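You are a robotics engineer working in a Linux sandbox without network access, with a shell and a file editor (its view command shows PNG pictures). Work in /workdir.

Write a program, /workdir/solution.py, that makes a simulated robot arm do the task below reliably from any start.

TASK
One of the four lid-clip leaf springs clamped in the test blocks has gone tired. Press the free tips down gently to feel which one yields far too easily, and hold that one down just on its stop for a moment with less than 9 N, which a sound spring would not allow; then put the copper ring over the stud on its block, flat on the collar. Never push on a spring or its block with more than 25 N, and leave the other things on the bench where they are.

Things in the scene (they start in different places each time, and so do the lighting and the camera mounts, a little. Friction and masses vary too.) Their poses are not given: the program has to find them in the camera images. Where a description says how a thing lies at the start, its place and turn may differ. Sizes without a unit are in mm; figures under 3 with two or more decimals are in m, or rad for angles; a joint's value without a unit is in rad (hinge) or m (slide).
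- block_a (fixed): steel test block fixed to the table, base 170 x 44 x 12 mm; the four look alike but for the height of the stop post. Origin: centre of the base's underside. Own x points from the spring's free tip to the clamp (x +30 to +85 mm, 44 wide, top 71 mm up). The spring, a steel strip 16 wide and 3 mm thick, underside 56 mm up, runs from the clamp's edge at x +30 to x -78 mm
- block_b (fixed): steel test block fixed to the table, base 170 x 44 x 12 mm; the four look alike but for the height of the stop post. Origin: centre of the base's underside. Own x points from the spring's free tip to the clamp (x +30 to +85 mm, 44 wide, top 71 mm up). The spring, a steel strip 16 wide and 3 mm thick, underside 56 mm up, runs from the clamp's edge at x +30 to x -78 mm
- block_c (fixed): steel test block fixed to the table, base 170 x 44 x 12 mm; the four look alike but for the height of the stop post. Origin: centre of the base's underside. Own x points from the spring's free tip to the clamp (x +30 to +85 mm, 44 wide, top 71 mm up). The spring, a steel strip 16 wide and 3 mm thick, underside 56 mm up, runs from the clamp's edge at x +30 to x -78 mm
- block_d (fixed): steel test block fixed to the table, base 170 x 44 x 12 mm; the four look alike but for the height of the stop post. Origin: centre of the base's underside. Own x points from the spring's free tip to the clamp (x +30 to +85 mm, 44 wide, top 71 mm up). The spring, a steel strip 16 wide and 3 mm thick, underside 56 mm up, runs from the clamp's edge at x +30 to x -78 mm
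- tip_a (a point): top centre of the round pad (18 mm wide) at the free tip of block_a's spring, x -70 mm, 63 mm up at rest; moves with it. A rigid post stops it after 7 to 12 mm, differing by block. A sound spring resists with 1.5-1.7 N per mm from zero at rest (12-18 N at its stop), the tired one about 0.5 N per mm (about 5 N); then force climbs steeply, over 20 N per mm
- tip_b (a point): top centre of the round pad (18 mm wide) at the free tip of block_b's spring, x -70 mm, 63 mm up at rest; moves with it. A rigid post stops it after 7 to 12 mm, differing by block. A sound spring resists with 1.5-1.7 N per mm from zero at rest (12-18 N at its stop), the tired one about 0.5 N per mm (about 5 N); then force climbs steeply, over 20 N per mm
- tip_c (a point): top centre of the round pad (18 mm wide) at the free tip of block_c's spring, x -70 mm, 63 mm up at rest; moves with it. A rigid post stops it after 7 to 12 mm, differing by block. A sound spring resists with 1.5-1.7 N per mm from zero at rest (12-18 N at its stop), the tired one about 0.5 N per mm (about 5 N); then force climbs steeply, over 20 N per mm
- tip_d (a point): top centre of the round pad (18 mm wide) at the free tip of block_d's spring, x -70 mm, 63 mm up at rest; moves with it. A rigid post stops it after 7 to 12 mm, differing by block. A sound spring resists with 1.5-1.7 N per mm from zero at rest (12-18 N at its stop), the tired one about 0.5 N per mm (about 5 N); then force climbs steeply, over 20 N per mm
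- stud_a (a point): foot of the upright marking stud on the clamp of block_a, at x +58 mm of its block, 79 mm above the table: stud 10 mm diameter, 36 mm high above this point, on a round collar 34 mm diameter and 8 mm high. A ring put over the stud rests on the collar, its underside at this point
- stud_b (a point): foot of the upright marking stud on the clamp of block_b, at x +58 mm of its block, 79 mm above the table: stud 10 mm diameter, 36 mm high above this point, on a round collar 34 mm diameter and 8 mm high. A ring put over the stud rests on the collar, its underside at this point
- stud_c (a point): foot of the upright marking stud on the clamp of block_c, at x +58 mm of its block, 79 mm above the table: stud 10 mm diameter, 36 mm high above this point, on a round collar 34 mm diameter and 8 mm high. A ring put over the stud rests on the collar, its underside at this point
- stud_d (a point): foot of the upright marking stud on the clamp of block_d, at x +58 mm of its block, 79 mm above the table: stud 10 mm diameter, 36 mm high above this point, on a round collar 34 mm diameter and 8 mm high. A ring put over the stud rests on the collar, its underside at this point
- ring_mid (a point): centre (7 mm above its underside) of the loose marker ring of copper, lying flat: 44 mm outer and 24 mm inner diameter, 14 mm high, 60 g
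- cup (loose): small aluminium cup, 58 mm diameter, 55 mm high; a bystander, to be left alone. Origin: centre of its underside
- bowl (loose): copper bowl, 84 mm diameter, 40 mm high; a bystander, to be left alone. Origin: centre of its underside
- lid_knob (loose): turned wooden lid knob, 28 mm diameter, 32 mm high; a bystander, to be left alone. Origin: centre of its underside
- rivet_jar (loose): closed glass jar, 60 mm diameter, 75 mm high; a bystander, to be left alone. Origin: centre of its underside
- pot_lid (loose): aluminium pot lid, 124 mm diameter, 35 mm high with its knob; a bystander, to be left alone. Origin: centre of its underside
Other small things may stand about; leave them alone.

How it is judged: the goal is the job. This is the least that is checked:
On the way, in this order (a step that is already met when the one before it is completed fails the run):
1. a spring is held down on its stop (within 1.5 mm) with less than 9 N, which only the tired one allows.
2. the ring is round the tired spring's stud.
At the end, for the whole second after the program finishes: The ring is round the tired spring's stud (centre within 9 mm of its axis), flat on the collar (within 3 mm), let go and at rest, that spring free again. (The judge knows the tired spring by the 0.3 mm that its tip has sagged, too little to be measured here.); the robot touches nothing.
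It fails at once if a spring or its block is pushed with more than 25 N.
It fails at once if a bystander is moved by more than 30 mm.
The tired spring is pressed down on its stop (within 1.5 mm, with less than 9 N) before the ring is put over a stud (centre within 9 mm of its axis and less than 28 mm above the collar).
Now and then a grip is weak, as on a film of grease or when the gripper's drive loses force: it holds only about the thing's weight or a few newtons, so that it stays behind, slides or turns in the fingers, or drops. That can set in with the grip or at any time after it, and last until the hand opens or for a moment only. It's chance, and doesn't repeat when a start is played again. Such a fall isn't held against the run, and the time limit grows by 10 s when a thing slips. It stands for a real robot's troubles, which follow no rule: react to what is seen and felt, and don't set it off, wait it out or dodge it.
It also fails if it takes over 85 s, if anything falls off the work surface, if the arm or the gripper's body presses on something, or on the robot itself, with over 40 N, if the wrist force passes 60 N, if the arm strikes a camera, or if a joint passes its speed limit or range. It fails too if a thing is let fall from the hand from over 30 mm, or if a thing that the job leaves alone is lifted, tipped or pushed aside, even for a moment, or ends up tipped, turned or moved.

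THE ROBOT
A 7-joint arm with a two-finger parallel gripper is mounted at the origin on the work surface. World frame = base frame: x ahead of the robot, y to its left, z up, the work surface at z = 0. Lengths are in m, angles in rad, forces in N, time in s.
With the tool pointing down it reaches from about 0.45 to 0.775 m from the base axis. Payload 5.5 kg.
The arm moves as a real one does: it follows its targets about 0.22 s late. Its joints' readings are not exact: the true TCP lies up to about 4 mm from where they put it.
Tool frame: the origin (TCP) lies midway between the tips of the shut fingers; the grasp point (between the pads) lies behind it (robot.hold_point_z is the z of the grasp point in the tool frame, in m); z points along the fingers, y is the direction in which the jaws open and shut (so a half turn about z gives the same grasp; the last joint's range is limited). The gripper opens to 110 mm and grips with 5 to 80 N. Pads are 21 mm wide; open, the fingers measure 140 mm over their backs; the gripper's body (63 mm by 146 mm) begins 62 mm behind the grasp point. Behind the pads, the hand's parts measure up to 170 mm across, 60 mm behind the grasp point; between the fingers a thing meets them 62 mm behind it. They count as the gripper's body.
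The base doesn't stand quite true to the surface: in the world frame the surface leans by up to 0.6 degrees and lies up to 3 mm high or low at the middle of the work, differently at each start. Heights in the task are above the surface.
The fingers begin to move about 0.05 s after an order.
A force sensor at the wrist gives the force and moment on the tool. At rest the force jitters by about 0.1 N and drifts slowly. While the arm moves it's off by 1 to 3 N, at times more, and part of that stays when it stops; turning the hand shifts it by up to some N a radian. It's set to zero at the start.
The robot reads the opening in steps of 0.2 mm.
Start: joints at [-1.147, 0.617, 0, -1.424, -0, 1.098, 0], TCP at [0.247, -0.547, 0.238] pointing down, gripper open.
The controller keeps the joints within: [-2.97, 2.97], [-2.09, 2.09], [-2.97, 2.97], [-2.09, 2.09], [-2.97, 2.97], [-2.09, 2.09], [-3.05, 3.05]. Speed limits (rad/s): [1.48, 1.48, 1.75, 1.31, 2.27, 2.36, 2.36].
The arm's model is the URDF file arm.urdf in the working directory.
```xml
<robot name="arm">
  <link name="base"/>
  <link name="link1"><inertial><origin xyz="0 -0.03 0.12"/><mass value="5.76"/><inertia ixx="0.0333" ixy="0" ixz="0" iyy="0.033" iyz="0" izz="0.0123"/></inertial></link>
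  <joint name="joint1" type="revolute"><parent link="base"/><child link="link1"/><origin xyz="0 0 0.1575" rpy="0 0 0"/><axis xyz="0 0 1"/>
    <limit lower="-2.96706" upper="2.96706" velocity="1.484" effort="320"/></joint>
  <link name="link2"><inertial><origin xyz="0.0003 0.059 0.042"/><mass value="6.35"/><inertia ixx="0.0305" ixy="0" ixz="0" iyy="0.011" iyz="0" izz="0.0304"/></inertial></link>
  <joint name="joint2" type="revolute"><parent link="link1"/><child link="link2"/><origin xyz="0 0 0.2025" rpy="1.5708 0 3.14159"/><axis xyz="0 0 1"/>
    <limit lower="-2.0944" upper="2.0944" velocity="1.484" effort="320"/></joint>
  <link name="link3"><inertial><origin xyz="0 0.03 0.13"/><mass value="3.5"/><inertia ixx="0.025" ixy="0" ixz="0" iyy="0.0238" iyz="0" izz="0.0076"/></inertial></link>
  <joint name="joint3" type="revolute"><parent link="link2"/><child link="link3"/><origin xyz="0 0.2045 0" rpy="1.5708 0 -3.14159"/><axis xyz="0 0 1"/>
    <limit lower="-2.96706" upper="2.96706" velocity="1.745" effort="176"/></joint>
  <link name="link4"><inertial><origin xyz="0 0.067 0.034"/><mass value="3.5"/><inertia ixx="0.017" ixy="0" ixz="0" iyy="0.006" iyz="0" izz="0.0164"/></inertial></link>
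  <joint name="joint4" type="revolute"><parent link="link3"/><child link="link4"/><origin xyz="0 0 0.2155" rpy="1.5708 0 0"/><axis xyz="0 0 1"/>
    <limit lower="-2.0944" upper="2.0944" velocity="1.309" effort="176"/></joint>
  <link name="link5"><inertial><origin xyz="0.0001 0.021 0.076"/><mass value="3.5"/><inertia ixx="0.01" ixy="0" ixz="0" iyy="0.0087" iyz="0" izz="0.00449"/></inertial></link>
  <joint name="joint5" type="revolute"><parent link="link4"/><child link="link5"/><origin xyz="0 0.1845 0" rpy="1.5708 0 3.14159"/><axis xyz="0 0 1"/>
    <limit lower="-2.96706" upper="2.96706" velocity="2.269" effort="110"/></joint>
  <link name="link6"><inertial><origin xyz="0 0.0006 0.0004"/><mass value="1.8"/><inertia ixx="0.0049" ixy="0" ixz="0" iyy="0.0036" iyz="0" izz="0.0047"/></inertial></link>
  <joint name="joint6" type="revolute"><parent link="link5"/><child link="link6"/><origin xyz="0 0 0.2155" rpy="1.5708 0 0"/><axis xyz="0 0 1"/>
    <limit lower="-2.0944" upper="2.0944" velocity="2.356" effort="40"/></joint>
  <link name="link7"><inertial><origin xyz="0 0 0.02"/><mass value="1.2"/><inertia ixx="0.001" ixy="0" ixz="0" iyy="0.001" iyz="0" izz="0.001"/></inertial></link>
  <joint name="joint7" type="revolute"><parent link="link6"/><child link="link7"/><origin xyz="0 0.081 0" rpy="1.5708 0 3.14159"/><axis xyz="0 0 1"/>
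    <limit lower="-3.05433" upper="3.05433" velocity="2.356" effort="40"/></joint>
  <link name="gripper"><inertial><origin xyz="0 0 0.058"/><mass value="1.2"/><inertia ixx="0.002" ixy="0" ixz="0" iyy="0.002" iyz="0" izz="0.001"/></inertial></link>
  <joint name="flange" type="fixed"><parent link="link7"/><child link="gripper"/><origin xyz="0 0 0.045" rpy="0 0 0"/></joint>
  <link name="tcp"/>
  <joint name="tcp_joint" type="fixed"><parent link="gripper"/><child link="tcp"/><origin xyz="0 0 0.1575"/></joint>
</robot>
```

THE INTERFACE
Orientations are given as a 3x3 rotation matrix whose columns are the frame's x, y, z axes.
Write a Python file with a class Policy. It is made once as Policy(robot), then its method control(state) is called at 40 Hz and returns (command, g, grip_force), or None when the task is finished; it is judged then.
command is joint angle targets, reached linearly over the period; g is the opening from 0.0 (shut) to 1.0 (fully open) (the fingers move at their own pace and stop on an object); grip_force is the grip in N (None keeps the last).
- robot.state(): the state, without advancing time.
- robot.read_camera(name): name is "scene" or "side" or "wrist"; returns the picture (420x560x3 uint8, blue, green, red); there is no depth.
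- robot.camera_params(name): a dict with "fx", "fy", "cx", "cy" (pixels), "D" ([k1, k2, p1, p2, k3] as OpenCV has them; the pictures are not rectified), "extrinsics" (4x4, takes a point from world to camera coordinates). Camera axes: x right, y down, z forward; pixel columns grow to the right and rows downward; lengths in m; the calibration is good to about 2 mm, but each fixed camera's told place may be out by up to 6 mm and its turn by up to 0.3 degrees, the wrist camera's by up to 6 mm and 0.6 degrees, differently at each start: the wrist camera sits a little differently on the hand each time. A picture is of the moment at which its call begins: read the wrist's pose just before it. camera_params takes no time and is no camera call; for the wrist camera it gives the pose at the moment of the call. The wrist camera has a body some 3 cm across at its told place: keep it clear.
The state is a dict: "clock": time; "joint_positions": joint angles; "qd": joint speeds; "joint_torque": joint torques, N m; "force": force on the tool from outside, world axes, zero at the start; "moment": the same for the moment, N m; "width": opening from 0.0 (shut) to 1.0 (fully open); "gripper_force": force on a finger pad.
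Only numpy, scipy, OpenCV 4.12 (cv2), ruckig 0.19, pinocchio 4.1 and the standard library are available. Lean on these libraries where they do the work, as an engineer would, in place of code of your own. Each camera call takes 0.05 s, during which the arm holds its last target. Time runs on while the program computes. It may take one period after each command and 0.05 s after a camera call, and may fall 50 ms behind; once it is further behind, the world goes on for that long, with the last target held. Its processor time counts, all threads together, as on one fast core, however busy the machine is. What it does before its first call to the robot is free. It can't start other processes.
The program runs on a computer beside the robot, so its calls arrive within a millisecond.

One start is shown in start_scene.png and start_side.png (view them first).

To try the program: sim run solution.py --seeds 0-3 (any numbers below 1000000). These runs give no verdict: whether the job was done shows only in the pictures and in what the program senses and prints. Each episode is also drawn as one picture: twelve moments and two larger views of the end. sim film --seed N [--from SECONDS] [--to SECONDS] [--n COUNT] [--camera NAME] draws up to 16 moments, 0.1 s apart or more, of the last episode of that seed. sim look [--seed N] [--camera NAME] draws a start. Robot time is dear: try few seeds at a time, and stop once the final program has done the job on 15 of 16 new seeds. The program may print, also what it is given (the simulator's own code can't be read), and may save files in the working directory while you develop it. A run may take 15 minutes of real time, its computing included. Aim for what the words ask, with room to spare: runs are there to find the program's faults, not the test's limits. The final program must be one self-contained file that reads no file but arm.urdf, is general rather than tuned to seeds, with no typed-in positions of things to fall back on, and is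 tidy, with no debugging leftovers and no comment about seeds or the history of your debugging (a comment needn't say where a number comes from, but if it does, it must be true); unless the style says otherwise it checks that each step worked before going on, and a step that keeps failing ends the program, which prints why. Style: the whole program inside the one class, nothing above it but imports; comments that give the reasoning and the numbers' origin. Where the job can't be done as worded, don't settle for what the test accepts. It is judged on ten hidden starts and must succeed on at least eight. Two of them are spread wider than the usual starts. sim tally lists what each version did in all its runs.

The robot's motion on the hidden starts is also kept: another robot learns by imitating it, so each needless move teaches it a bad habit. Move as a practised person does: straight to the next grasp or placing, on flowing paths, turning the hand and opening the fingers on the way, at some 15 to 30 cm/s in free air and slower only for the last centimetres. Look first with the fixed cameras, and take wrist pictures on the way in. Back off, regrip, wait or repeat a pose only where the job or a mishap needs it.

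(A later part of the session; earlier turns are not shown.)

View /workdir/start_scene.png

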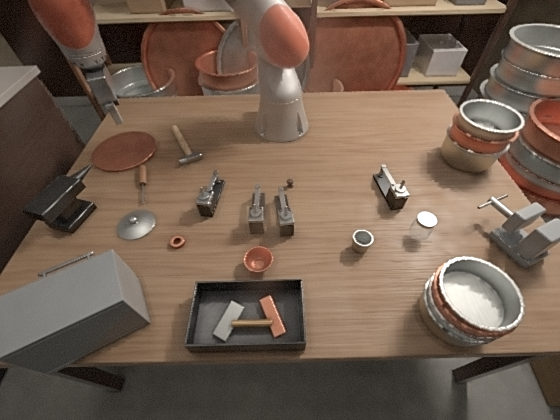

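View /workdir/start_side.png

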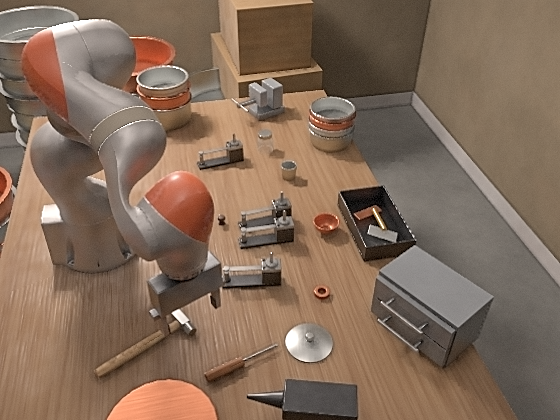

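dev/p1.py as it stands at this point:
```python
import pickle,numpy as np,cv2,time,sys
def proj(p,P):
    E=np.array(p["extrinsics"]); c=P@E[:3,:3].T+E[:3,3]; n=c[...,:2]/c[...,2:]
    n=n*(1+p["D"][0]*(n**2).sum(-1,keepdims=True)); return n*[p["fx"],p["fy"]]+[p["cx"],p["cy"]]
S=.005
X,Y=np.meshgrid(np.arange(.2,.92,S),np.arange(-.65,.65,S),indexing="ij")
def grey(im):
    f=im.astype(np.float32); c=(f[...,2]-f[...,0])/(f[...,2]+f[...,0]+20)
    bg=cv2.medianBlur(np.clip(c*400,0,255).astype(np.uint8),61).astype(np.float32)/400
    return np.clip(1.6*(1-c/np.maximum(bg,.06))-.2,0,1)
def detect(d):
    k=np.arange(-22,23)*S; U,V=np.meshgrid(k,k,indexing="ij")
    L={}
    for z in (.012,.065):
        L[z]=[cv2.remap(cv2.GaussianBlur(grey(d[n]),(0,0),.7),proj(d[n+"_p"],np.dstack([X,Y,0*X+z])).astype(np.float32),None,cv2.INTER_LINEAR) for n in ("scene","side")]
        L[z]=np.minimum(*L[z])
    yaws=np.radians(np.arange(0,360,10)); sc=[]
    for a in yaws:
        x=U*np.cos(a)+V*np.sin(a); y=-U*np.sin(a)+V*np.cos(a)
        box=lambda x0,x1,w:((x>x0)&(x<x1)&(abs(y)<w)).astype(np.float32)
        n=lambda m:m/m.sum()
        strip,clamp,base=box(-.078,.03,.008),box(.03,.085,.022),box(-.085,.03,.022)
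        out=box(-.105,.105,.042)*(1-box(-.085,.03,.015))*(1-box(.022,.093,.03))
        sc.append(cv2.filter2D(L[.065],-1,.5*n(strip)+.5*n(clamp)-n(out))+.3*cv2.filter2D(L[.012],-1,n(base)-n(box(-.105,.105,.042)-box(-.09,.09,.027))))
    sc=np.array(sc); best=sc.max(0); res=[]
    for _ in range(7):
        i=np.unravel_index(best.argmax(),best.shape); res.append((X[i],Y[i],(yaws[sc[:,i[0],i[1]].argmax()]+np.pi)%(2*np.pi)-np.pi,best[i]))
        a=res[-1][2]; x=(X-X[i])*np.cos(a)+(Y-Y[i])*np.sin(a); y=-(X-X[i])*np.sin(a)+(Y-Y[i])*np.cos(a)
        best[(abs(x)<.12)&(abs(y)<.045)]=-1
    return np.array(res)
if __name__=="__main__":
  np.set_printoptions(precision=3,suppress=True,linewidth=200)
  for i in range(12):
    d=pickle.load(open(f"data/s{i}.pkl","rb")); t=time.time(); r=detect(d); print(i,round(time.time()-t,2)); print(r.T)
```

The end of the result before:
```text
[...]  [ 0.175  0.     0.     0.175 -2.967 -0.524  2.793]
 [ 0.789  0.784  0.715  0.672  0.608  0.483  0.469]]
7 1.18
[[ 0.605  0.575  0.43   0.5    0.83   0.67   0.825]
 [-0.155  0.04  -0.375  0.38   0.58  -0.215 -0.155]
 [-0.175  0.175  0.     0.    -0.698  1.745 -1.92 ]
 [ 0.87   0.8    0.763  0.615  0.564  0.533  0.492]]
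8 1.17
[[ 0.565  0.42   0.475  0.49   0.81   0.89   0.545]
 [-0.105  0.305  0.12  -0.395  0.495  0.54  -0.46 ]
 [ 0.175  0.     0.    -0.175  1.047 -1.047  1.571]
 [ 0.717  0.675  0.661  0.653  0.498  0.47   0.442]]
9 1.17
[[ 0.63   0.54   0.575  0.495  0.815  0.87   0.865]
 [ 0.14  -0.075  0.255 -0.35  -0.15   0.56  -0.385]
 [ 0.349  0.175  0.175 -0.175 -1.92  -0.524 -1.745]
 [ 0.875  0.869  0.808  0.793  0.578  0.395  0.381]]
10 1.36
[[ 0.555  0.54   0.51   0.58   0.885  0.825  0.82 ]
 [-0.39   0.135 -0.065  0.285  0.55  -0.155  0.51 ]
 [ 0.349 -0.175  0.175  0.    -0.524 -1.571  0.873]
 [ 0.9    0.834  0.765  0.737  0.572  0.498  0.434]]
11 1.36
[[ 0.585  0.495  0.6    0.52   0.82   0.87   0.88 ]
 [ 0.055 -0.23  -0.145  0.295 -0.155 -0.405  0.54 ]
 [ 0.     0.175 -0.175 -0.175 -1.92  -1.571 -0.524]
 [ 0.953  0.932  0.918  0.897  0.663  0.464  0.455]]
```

```bash
cd /workdir; cat > dev/mk1.py <<'E'
src=open("dev/p1.py").read().split('if __name__')[0]
src+='''
import pinocchio as pin, hashlib
class Policy:
    def __init__(s, robot):
        s.r=robot; s.m=pin.buildModelFromUrdf("arm.urdf"); s.d=s.m.createData(); s.f=s.m.getFrameId("tcp")
        d={}
        for n in ("scene","side","wrist"):
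            d[n+"_p"]=robot.camera_params(n); d[n]=robot.read_camera(n)
        s.D=d; s.h=hashlib.md5(d["scene"].tobytes()).hexdigest()[:8]; d["pics"]=[]; d["log"]=[]
        r=detect(d); r=r[np.hypot(r[:,0],r[:,1])<.74][:4]; s.B=r[np.argsort(r[:,1])]; d["B"]=s.B
        s.q=np.array(robot.state()["joint_positions"]); T=s.fk(s.q); print(T)
        s.p=np.r_[T[:3,3],np.arctan2(-T[1,0],-T[0,0])]; s.g=0.; s.gen=s.run()
    def fk(s,q):
        pin.framesForwardKinematics(s.m,s.d,q); return s.d.oMf[s.f].homogeneous.copy()
    def ik(s,p):
        c,n=np.cos(p[3]),np.sin(p[3]); R=np.array([[-c,-n,0],[-n,c,0],[0,0,-1]]); q=s.q.copy(); I=[0,1,3,4,5,6]
        for _ in range(3):
            T=s.fk(q); J=pin.computeFrameJacobian(s.m,s.d,q,s.f,pin.LOCAL_WORLD_ALIGNED)
            q[I]+=np.linalg.solve(J[:,I],np.r_[p[:3]-T[:3,3],pin.log3(R@T[:3,:3].T)])
        return q
    def pic(s,tag):
        st=s.r.state(); p=s.r.camera_params("wrist"); s.D["pics"].append(dict(tag=tag,st=st,p=p,im=s.r.read_camera("wrist")))
    def go(s,p,T,tag=None,at=()):
        a=s.p.copy(); n=int(T*40)
        for i in range(1,n+1):
            u=i/n; s.p=a+(np.array(p)-a)*(10*u**3-15*u**4+6*u**5); yield
            if i in [int(k*n) for k in at]: s.pic(tag)
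    def run(s):
        for k,(x,y,a,_) in enumerate(s.B):
            e=np.array([np.cos(a),np.sin(a)]); t=np.array([x,y])-.07*e; u=np.array([x,y])+.058*e
            yield from s.go([*t,.15,a],2,k,(.6,.75,.9,1))
            if k==1:
                yield from s.go([*t,.10,a],.8,k,(1,))
                for _ in range(20): yield
                s.pic(k)
                yield from s.go([*t,.15,a],.8)
                yield from s.go([*u,.17,a],1.2,k,(.6,1))
        s.g=.62
        yield from s.go([.62,.25,.17,.3],1.5,"r",(1,))
        yield from s.go([.62,-.22,.17,-.3],2.5,"r",(.4,.5,.6,.7,1))
    def control(s,st):
        try: next(s.gen)
        except StopIteration:
            pickle.dump(s.D,open(f"/workdir/data/w_{s.h}.pkl","wb")); print(s.h); return None
        s.q=s.ik(s.p); s.D["log"].append((st,s.p.copy(),s.fk(np.array(st["joint_positions"]))[:3,3],s.q.copy()))
        return s.q,s.g,20
'''
open("dev/cap2.py","w").write(src)
E
python3 dev/mk1.py; time sim run dev/cap2.py --seeds 0,6,10; ls data pics
```

```text
seed 0: ran (18.8 s, 0.75 s of it while the program computed)
  peaks (forces smoothed over 0.04 s; joint_speed as a share of its limit): {'wrist_N': 2.46, 'joint_speed': 0.56}
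  printed:
    [[-4.11227721e-01  9.11532410e-01  6.53317542e-04  2.46745938e-01]
     [ 9.11531251e-01  4.11228240e-01 -1.45390621e-03 -5.46944575e-01]
     [-1.59394526e-03 -2.36718132e-06 -9.99998730e-01  2.37509320e-01]
     [ 0.00000000e+00  0.00000000e+00  0.00000000e+00  1.00000000e+00]]
    b51fb476
seed 6: ran (18.95 s, 0.9 s of it while the program computed)
  peaks (forces smoothed over 0.04 s; joint_speed as a share of its limit): {'wrist_N': 1.9, 'joint_speed': 0.59}
  printed:
    [[-4.11232153e-01  9.11530405e-01  6.61139598e-04  2.46746159e-01]
     [ 9.11529256e-01  4.11232684e-01 -1.44727608e-03 -5.46942536e-01]
     [-1.59111836e-03  7.48162822e-06 -9.99998734e-01  2.37508547e-01]
     [ 0.00000000e+00  0.00000000e+00  0.00000000e+00  1.00000000e+00]]
    6b4c15a0
seed 10: ran (18.91 s, 0.86 s of it while the program computed)
  peaks (forces smoothed over 0.04 s; joint_speed as a share of its limit): {'wrist_N': 1.91, 'joint_speed': 0.47}
  printed:
    [[-4.11214737e-01  9.11538266e-01  6.55769779e-04  2.46740419e-01]
     [ 9.11537106e-01  4.11215260e-01 -1.45406939e-03 -5.46947255e-01]
     [-1.59510243e-03 -1.76275489e-07 -9.99998728e-01  2.37509342e-01]
     [ 0.00000000e+00  0.00000000e+00  0.00000000e+00  1.00000000e+00]]
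    5a74cca5
seed 0 drawn, picture: /workdir/pics/film_15_0.png
seed 6 drawn, picture: /workdir/pics/film_15_6.png
seed 10 drawn, picture: /workdir/pics/film_15_10.png
3 run
data:
s0.pkl
s1.pkl
s10.pkl
s11.pkl
s2.pkl
s3.pkl
s4.pkl
s5.pkl
s6.pkl
s7.pkl
s8.pkl
s9.pkl
w_5a74cca5.pkl
w_6b4c15a0.pkl
w_b51fb476.pkl

pics:
a.png
b.png
film_15_0.png
film_15_10.png
film_15_6.png
look_1.png
look_2.png
look_3.png
look_4.png
m_scene.png
m_side.png

real	0m44.144s
user	0m0.037s
sys	0m0.013s
```

```bash
cd /workdir; mv data/w_b51fb476.pkl data/w0.pkl; mv data/w_6b4c15a0.pkl data/w6.pkl; mv data/w_5a74cca5.pkl data/w10.pkl
cat > dev/v3.py <<'E'
import pickle,numpy as np,cv2
np.set_printoptions(precision=2,suppress=True,linewidth=200)
for s in (0,6,10):
    d=pickle.load(open(f"data/w{s}.pkl","rb")); P=d["pics"]; print(len(P))
    t=[P[i]["im"] for i in (0,1,3,7,9,10,11,19,20,22,23,25)]
    cv2.imwrite(f"pics/w{s}.png",np.vstack([np.hstack(t[i:i+3]) for i in range(0,12,3)]))
L=d["log"]
for st,p,x,q in L[150:235:2]: print(round(st["clock"],3),p[:3]*1e3,x*1e3,st["force"])
t=np.array([l[0]["clock"] for l in L]); qc=np.array([l[3] for l in L]); q=np.array([l[0]["joint_positions"] for l in L])
from scipy.optimize import least_squares
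from scipy.signal import lfilter
tt=np.arange(t[0],t[-1],.001)
for j in (0,1,3,5):
  tk=np.ravel(np.c_[t,t+.0249]); u=np.interp(tt,tk,np.ravel(np.c_[np.r_[qc[0,j],qc[:-1,j]],qc[:,j]]))-qc[0,j]
  def f(v):
    y=u
    for tau in v[1:]:
        a=np.exp(-.001/abs(tau)); y=lfilter([1-a],[1,-a],y)
    return np.interp(t-v[0],tt,y)+qc[0,j]-q[:,j]
  r=least_squares(f,[.05,.1,.04]); print(j,r.x*1e3,r.fun.std()*1e3)
E
python3 dev/v3.py
```

View /workdir/pics/w0.png

View /workdir/pics/w6.png

```text
26
26
26
5.058 [441.64 -81.18 150.  ] [ 445.92 -106.86  150.04] [ 1.16 -2.33 -0.15]
5.108 [441.35 -79.13 150.  ] [ 444.93 -100.56  150.03] [ 0.82 -2.24 -0.53]
5.208 [441.17 -77.9  150.  ] [443.32 -90.55 150.02] [ 0.3  -1.29 -0.21]
5.258 [441.09 -77.32 150.  ] [442.75 -87.07 150.02] [ 0.8  -1.93 -0.32]
5.308 [441.06 -77.16 150.  ] [442.3  -84.33 150.02] [ 1.15 -2.12 -0.07]
5.358 [441.06 -77.16 149.99] [441.96 -82.2  150.03] [ 0.99 -2.05 -0.3 ]
5.458 [441.06 -77.16 149.64] [441.46 -79.46 150.01] [ 1.16 -2.16 -0.08]
5.508 [441.06 -77.16 148.51] [441.33 -78.69 150.  ] [ 1.18 -1.96  0.14]
5.558 [441.06 -77.16 146.33] [441.25 -78.17 149.94] [ 0.61 -2.27  0.13]
5.608 [441.06 -77.16 143.04] [441.2  -77.82 149.68] [ 0.87 -2.28  0.64]
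5.658 [441.06 -77.16 138.72] [441.18 -77.59 149.04] [ 0.7  -2.24  0.77]
5.708 [441.06 -77.16 133.59] [441.18 -77.45 147.8 ] [ 1.17 -2.52  0.95]
5.758 [441.06 -77.16 127.92] [441.19 -77.36 145.84] [ 0.54 -2.53  0.48]
5.808 [441.06 -77.16 122.08] [441.21 -77.3  143.08] [ 1.   -2.41  0.44]
5.858 [441.06 -77.16 116.41] [441.2  -77.26 139.48] [ 1.51 -2.42  0.23]
5.908 [441.06 -77.16 111.28] [441.23 -77.23 135.31] [ 1.19 -1.74  0.27]
5.958 [441.06 -77.16 106.96] [441.26 -77.22 130.64] [ 1.35 -2.22  0.17]
6.008 [441.06 -77.16 103.67] [441.26 -77.21 125.71] [ 0.72 -2.17  0.04]
6.058 [441.06 -77.16 101.49] [441.24 -77.19 120.8 ] [ 0.7  -2.3   0.06]
6.108 [441.06 -77.16 100.36] [441.21 -77.19 116.17] [ 0.72 -2.94 -0.56]
6.158 [441.06 -77.16 100.01] [441.17 -77.18 112.06] [ 0.84 -2.9  -0.82]
6.208 [441.06 -77.16 100.  ] [441.16 -77.17 108.7 ] [ 0.65 -2.39 -0.91]
6.308 [441.06 -77.16 100.  ] [441.06 -77.16 104.06] [ 1.01 -2.66 -0.94]
6.358 [441.06 -77.16 100.  ] [441.05 -77.15 102.71] [ 1.1  -2.27 -0.62]
6.408 [441.06 -77.16 100.  ] [441.05 -77.15 101.79] [ 0.91 -2.25 -0.09]
6.458 [441.06 -77.16 100.  ] [441.05 -77.16 101.18] [ 0.86 -2.34  0.28]
6.508 [441.06 -77.16 100.  ] [441.05 -77.15 100.77] [ 0.98 -2.4   0.08]
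6.558 [441.06 -77.16 100.  ] [441.06 -77.15 100.5 ] [ 0.95 -2.4   0.36]
6.608 [441.06 -77.16 100.  ] [441.05 -77.15 100.33] [ 0.95 -2.41  0.39]
6.658 [441.06 -77.16 100.  ] [441.06 -77.15 100.21] [ 1.04 -2.51  0.08]
6.708 [441.06 -77.16 100.  ] [441.06 -77.16 100.14] [ 1.1  -2.52  0.35]
6.758 [441.06 -77.16 100.01] [441.06 -77.15 100.09] [ 1.07 -2.48  0.38]
6.858 [441.06 -77.16 100.36] [441.06 -77.15 100.04] [ 0.96 -2.46  0.32]
6.908 [441.06 -77.16 101.49] [441.06 -77.15 100.03] [ 0.99 -2.48  0.19]
6.958 [441.06 -77.16 103.67] [441.03 -77.15 100.08] [ 1.1  -2.47 -0.06]
7.008 [441.06 -77.16 106.96] [441.04 -77.15 100.33] [ 1.11 -2.44 -0.2 ]
7.058 [441.06 -77.16 111.28] [441.03 -77.15 100.98] [ 1.31 -2.63 -0.54]
7.108 [441.06 -77.16 116.41] [441.01 -77.14 102.2 ] [ 0.98 -2.65 -1.08]
7.158 [441.06 -77.16 122.08] [441.01 -77.15 104.16] [ 1.18 -2.76 -1.02]
7.208 [441.06 -77.16 127.92] [441.01 -77.15 106.92] [ 1.4  -2.76 -1.14]
7.258 [441.06 -77.16 133.59] [441.05 -77.15 110.46] [ 1.28 -3.18 -0.68]
7.308 [441.06 -77.16 138.72] [441.08 -77.16 114.65] [ 1.33 -2.67 -0.24]
7.358 [441.06 -77.16 143.04] [441.13 -77.17 119.33] [ 0.77 -2.65 -0.13]
0 [ 27.   111.75  82.37] 0.39225072917123416
1 [ 37.89 120.64  61.35] 0.2377933637385066
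3 [ 30.85 112.65  76.22] 0.4026056763059238
5 [ 32.28 118.79  68.33] 0.30659902143345785
```

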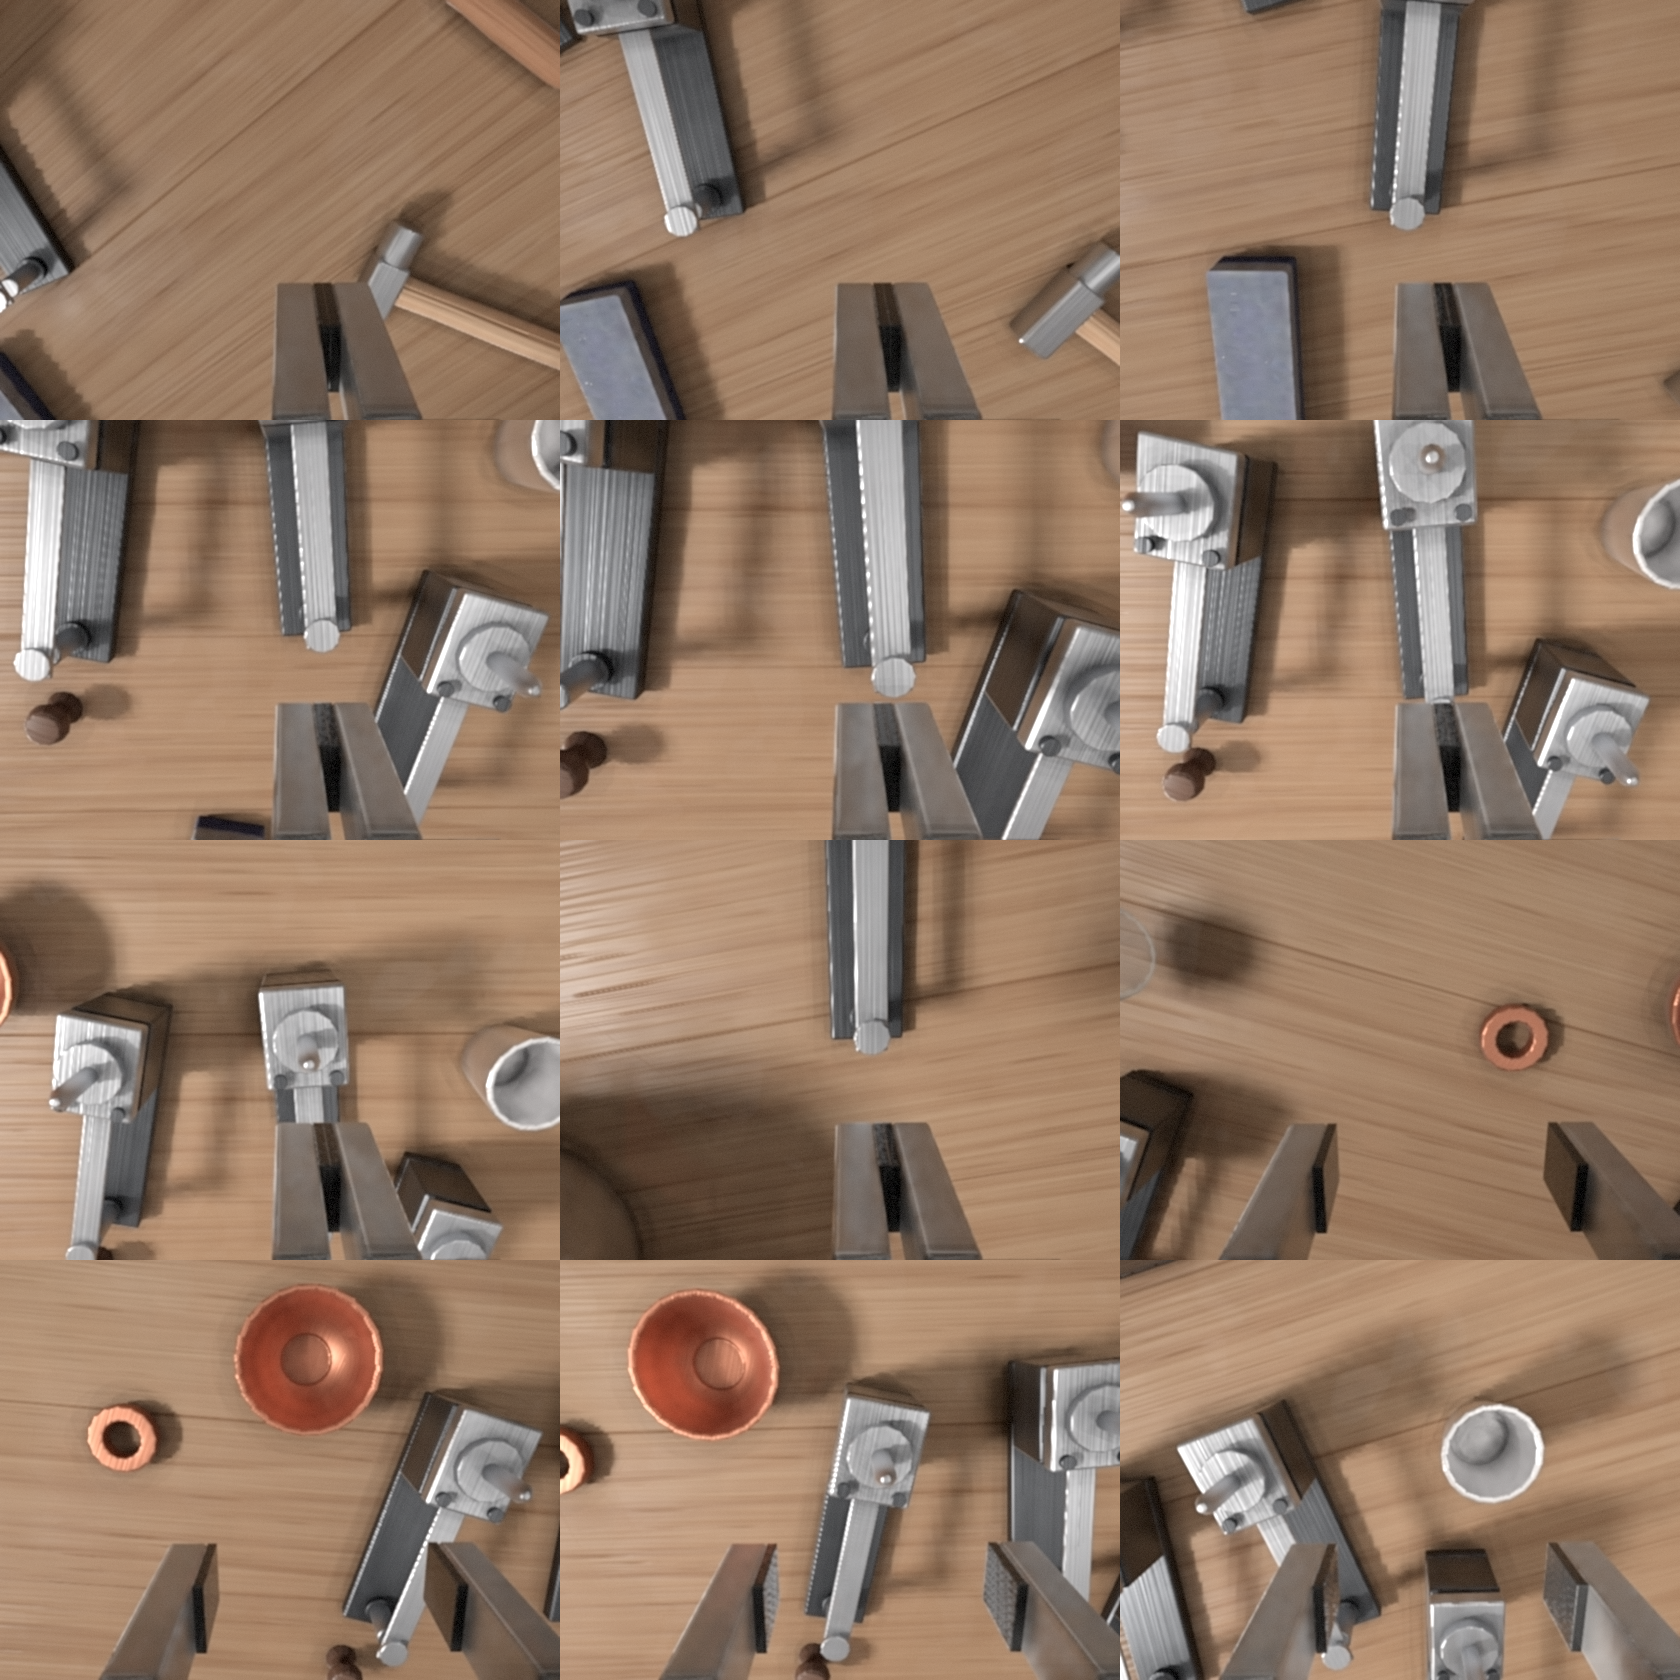

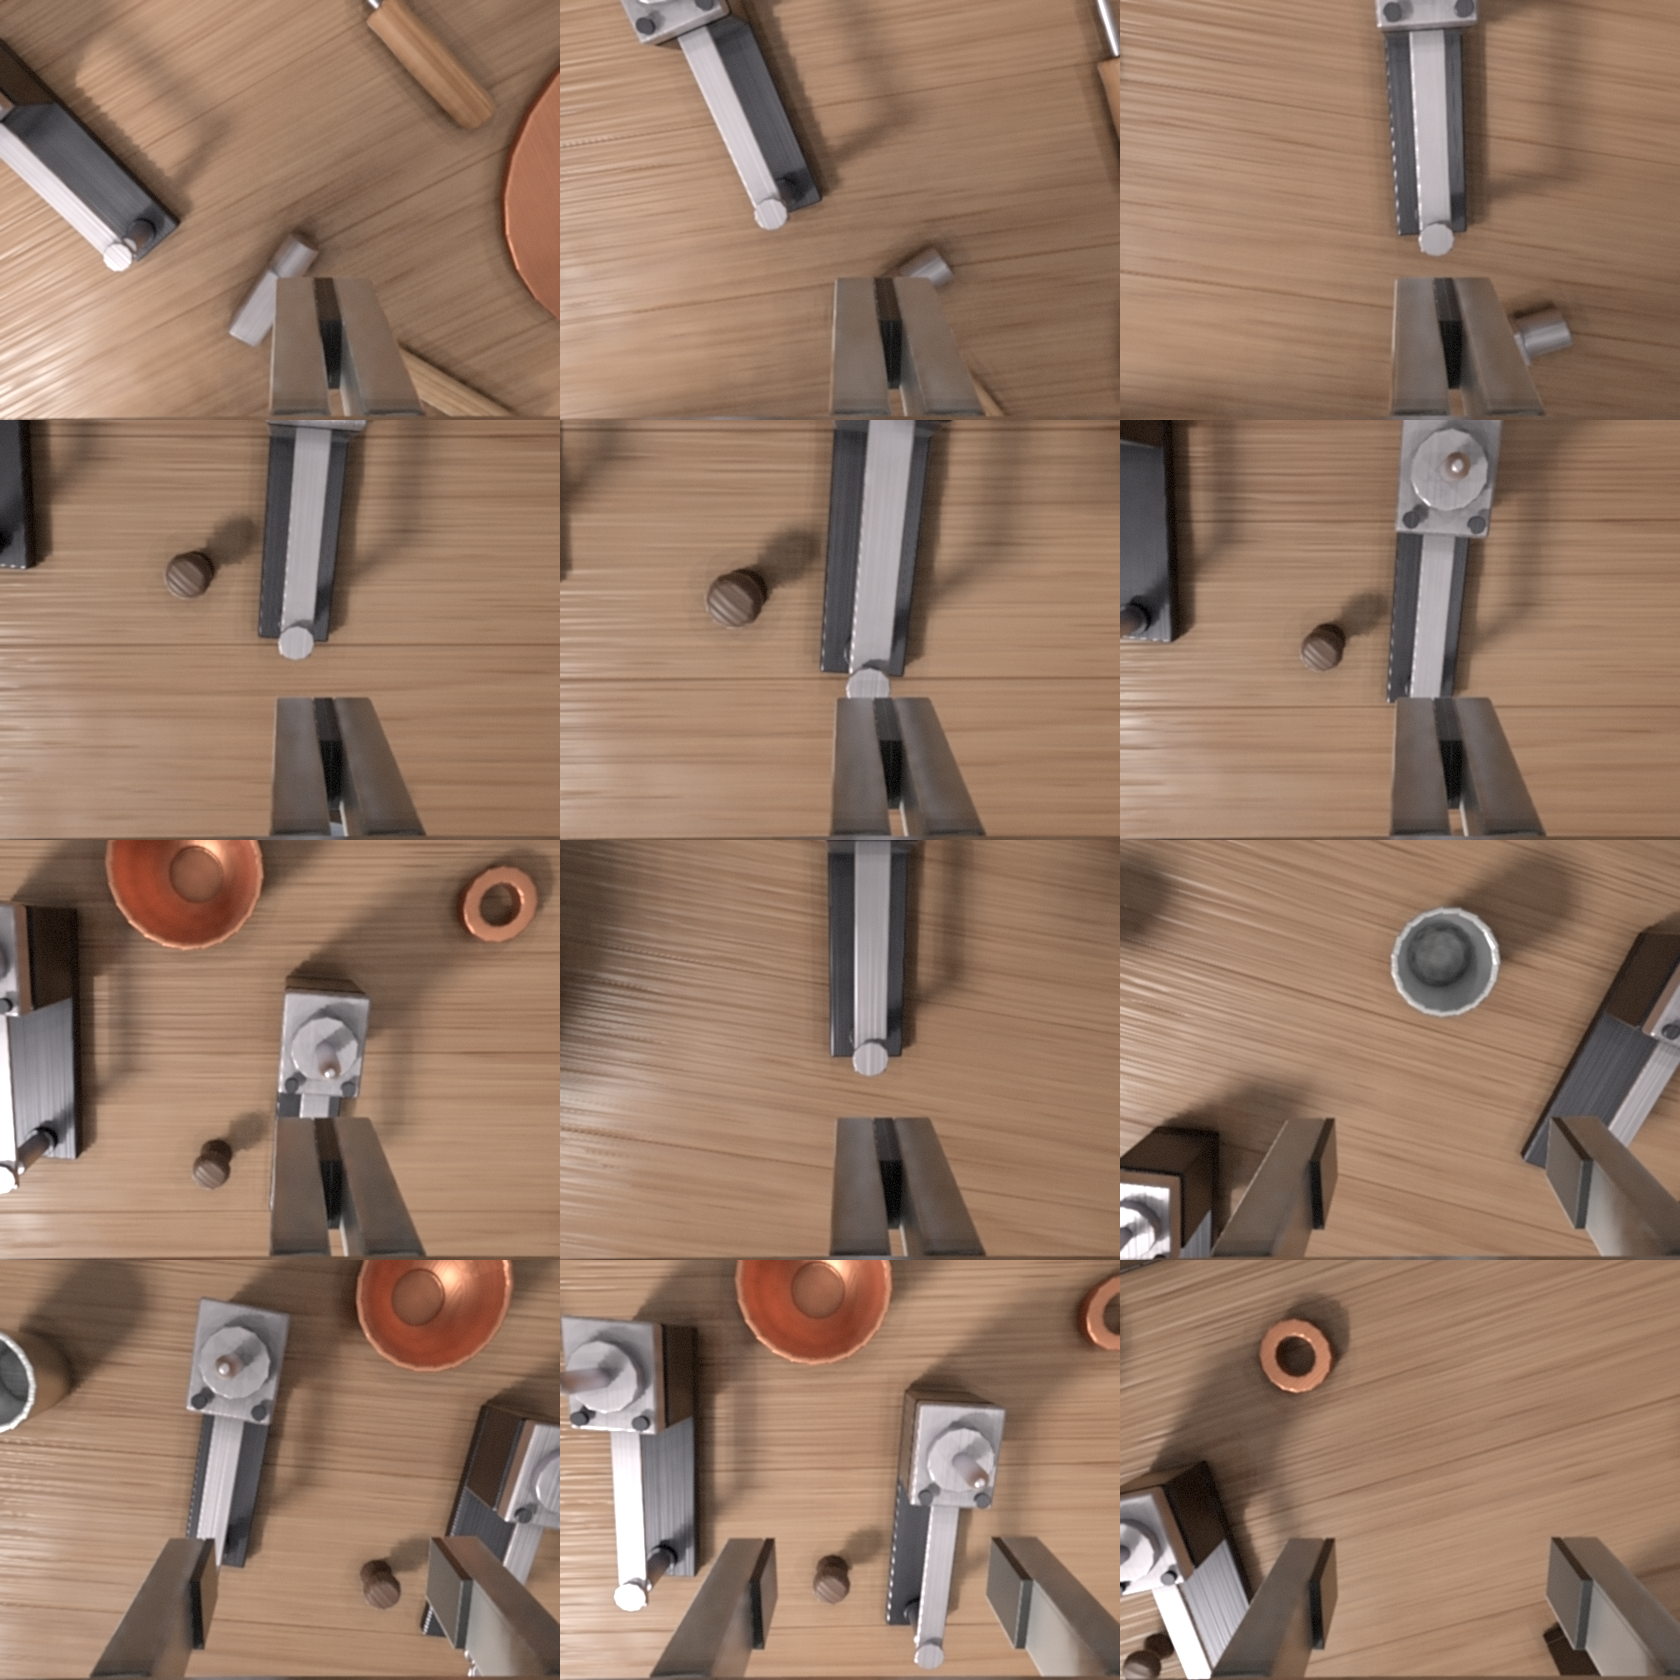

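```bash
cd /workdir; cat > dev/v4.py <<'E'
import pickle,numpy as np,cv2,pinocchio as pin
np.set_printoptions(precision=4,suppress=True,linewidth=200)
m=pin.buildModelFromUrdf("arm.urdf"); D=m.createData()
def fk(q):
    pin.framesForwardKinematics(m,D,np.array(q)); return D.oMf[m.getFrameId("tcp")].homogeneous.copy()
for s in (0,6):
  d=pickle.load(open(f"data/w{s}.pkl","rb"))
  for k in (0,9,20,23):
    P=d["pics"][k]; C=np.linalg.inv(fk(P["st"]["joint_positions"]))@np.linalg.inv(P["p"]["extrinsics"]); print(C[:3].ravel(),P["st"]["width"])
print(C)
def proj(p,E,P):
    c=P@E[:3,:3].T+E[:3,3]; n=c[...,:2]/c[...,2:]
    n=n*(1+p["D"][0]*(n**2).sum(-1,keepdims=True)); return n*[p["fx"],p["fy"]]+[p["cx"],p["cy"]]
rows=[]
for s in (0,1,2,3,7,9):
    d=pickle.load(open(f"data/s{s}.pkl","rb")); im=cv2.resize(d["wrist"][240:],None,fx=3,fy=3,interpolation=cv2.INTER_CUBIC)
    im=(255*(im/255.)**.7).astype(np.uint8)
    for y in (-.055,.055):
        P=np.array([[-.0105,y,0],[.0105,y,0],[.0105,y,-.025],[-.0105,y,-.025]]); uv=(proj(d["wrist_p"],np.linalg.inv(C),P)-[0,240]+.5)*3-.5
        cv2.polylines(im,[uv.round().astype(np.int32)],True,(0,255,0))
    rows.append(np.hstack([im[:,100:600],im[:,1300:]]))
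cv2.imwrite("pics/a.png",np.vstack([np.hstack(rows[i:i+2]) for i in (0,2,4)]))
E
python3 dev/v4.py
```

View /workdir/pics/a.png

```text
[ 0.0001  0.9589  0.2837 -0.0723 -1.      0.0002 -0.0005  0.0089 -0.0005 -0.2837  0.9589 -0.1368] 0.003475113122171946
[ 0.0001  0.9589  0.2837 -0.0723 -1.      0.0002 -0.0005  0.0089 -0.0005 -0.2837  0.9589 -0.1368] 0.003475113122171946
[ 0.0001  0.9589  0.2837 -0.0723 -1.      0.0002 -0.0005  0.0089 -0.0005 -0.2837  0.9589 -0.1368] 0.6203076923076923
[ 0.0001  0.9589  0.2837 -0.0724 -1.      0.0002 -0.0005  0.0089 -0.0005 -0.2837  0.9589 -0.1368] 0.6203076923076923
[ 0.0001  0.9589  0.2837 -0.0724 -1.      0.0002 -0.0005  0.0089 -0.0005 -0.2837  0.9589 -0.1368] 0.003475113122171946
[ 0.0001  0.9589  0.2837 -0.0723 -1.      0.0002 -0.0005  0.0089 -0.0005 -0.2837  0.9589 -0.1368] 0.003475113122171946
[ 0.0001  0.9589  0.2837 -0.0723 -1.      0.0002 -0.0005  0.0089 -0.0005 -0.2837  0.9589 -0.1368] 0.6203076923076923
[ 0.0001  0.9589  0.2837 -0.0724 -1.      0.0002 -0.0005  0.0089 -0.0005 -0.2837  0.9589 -0.1368] 0.6203076923076923
[[ 0.0001  0.9589  0.2837 -0.0724]
 [-1.      0.0002 -0.0005  0.0089]
 [-0.0005 -0.2837  0.9589 -0.1368]
 [ 0.      0.      0.      1.    ]]
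```

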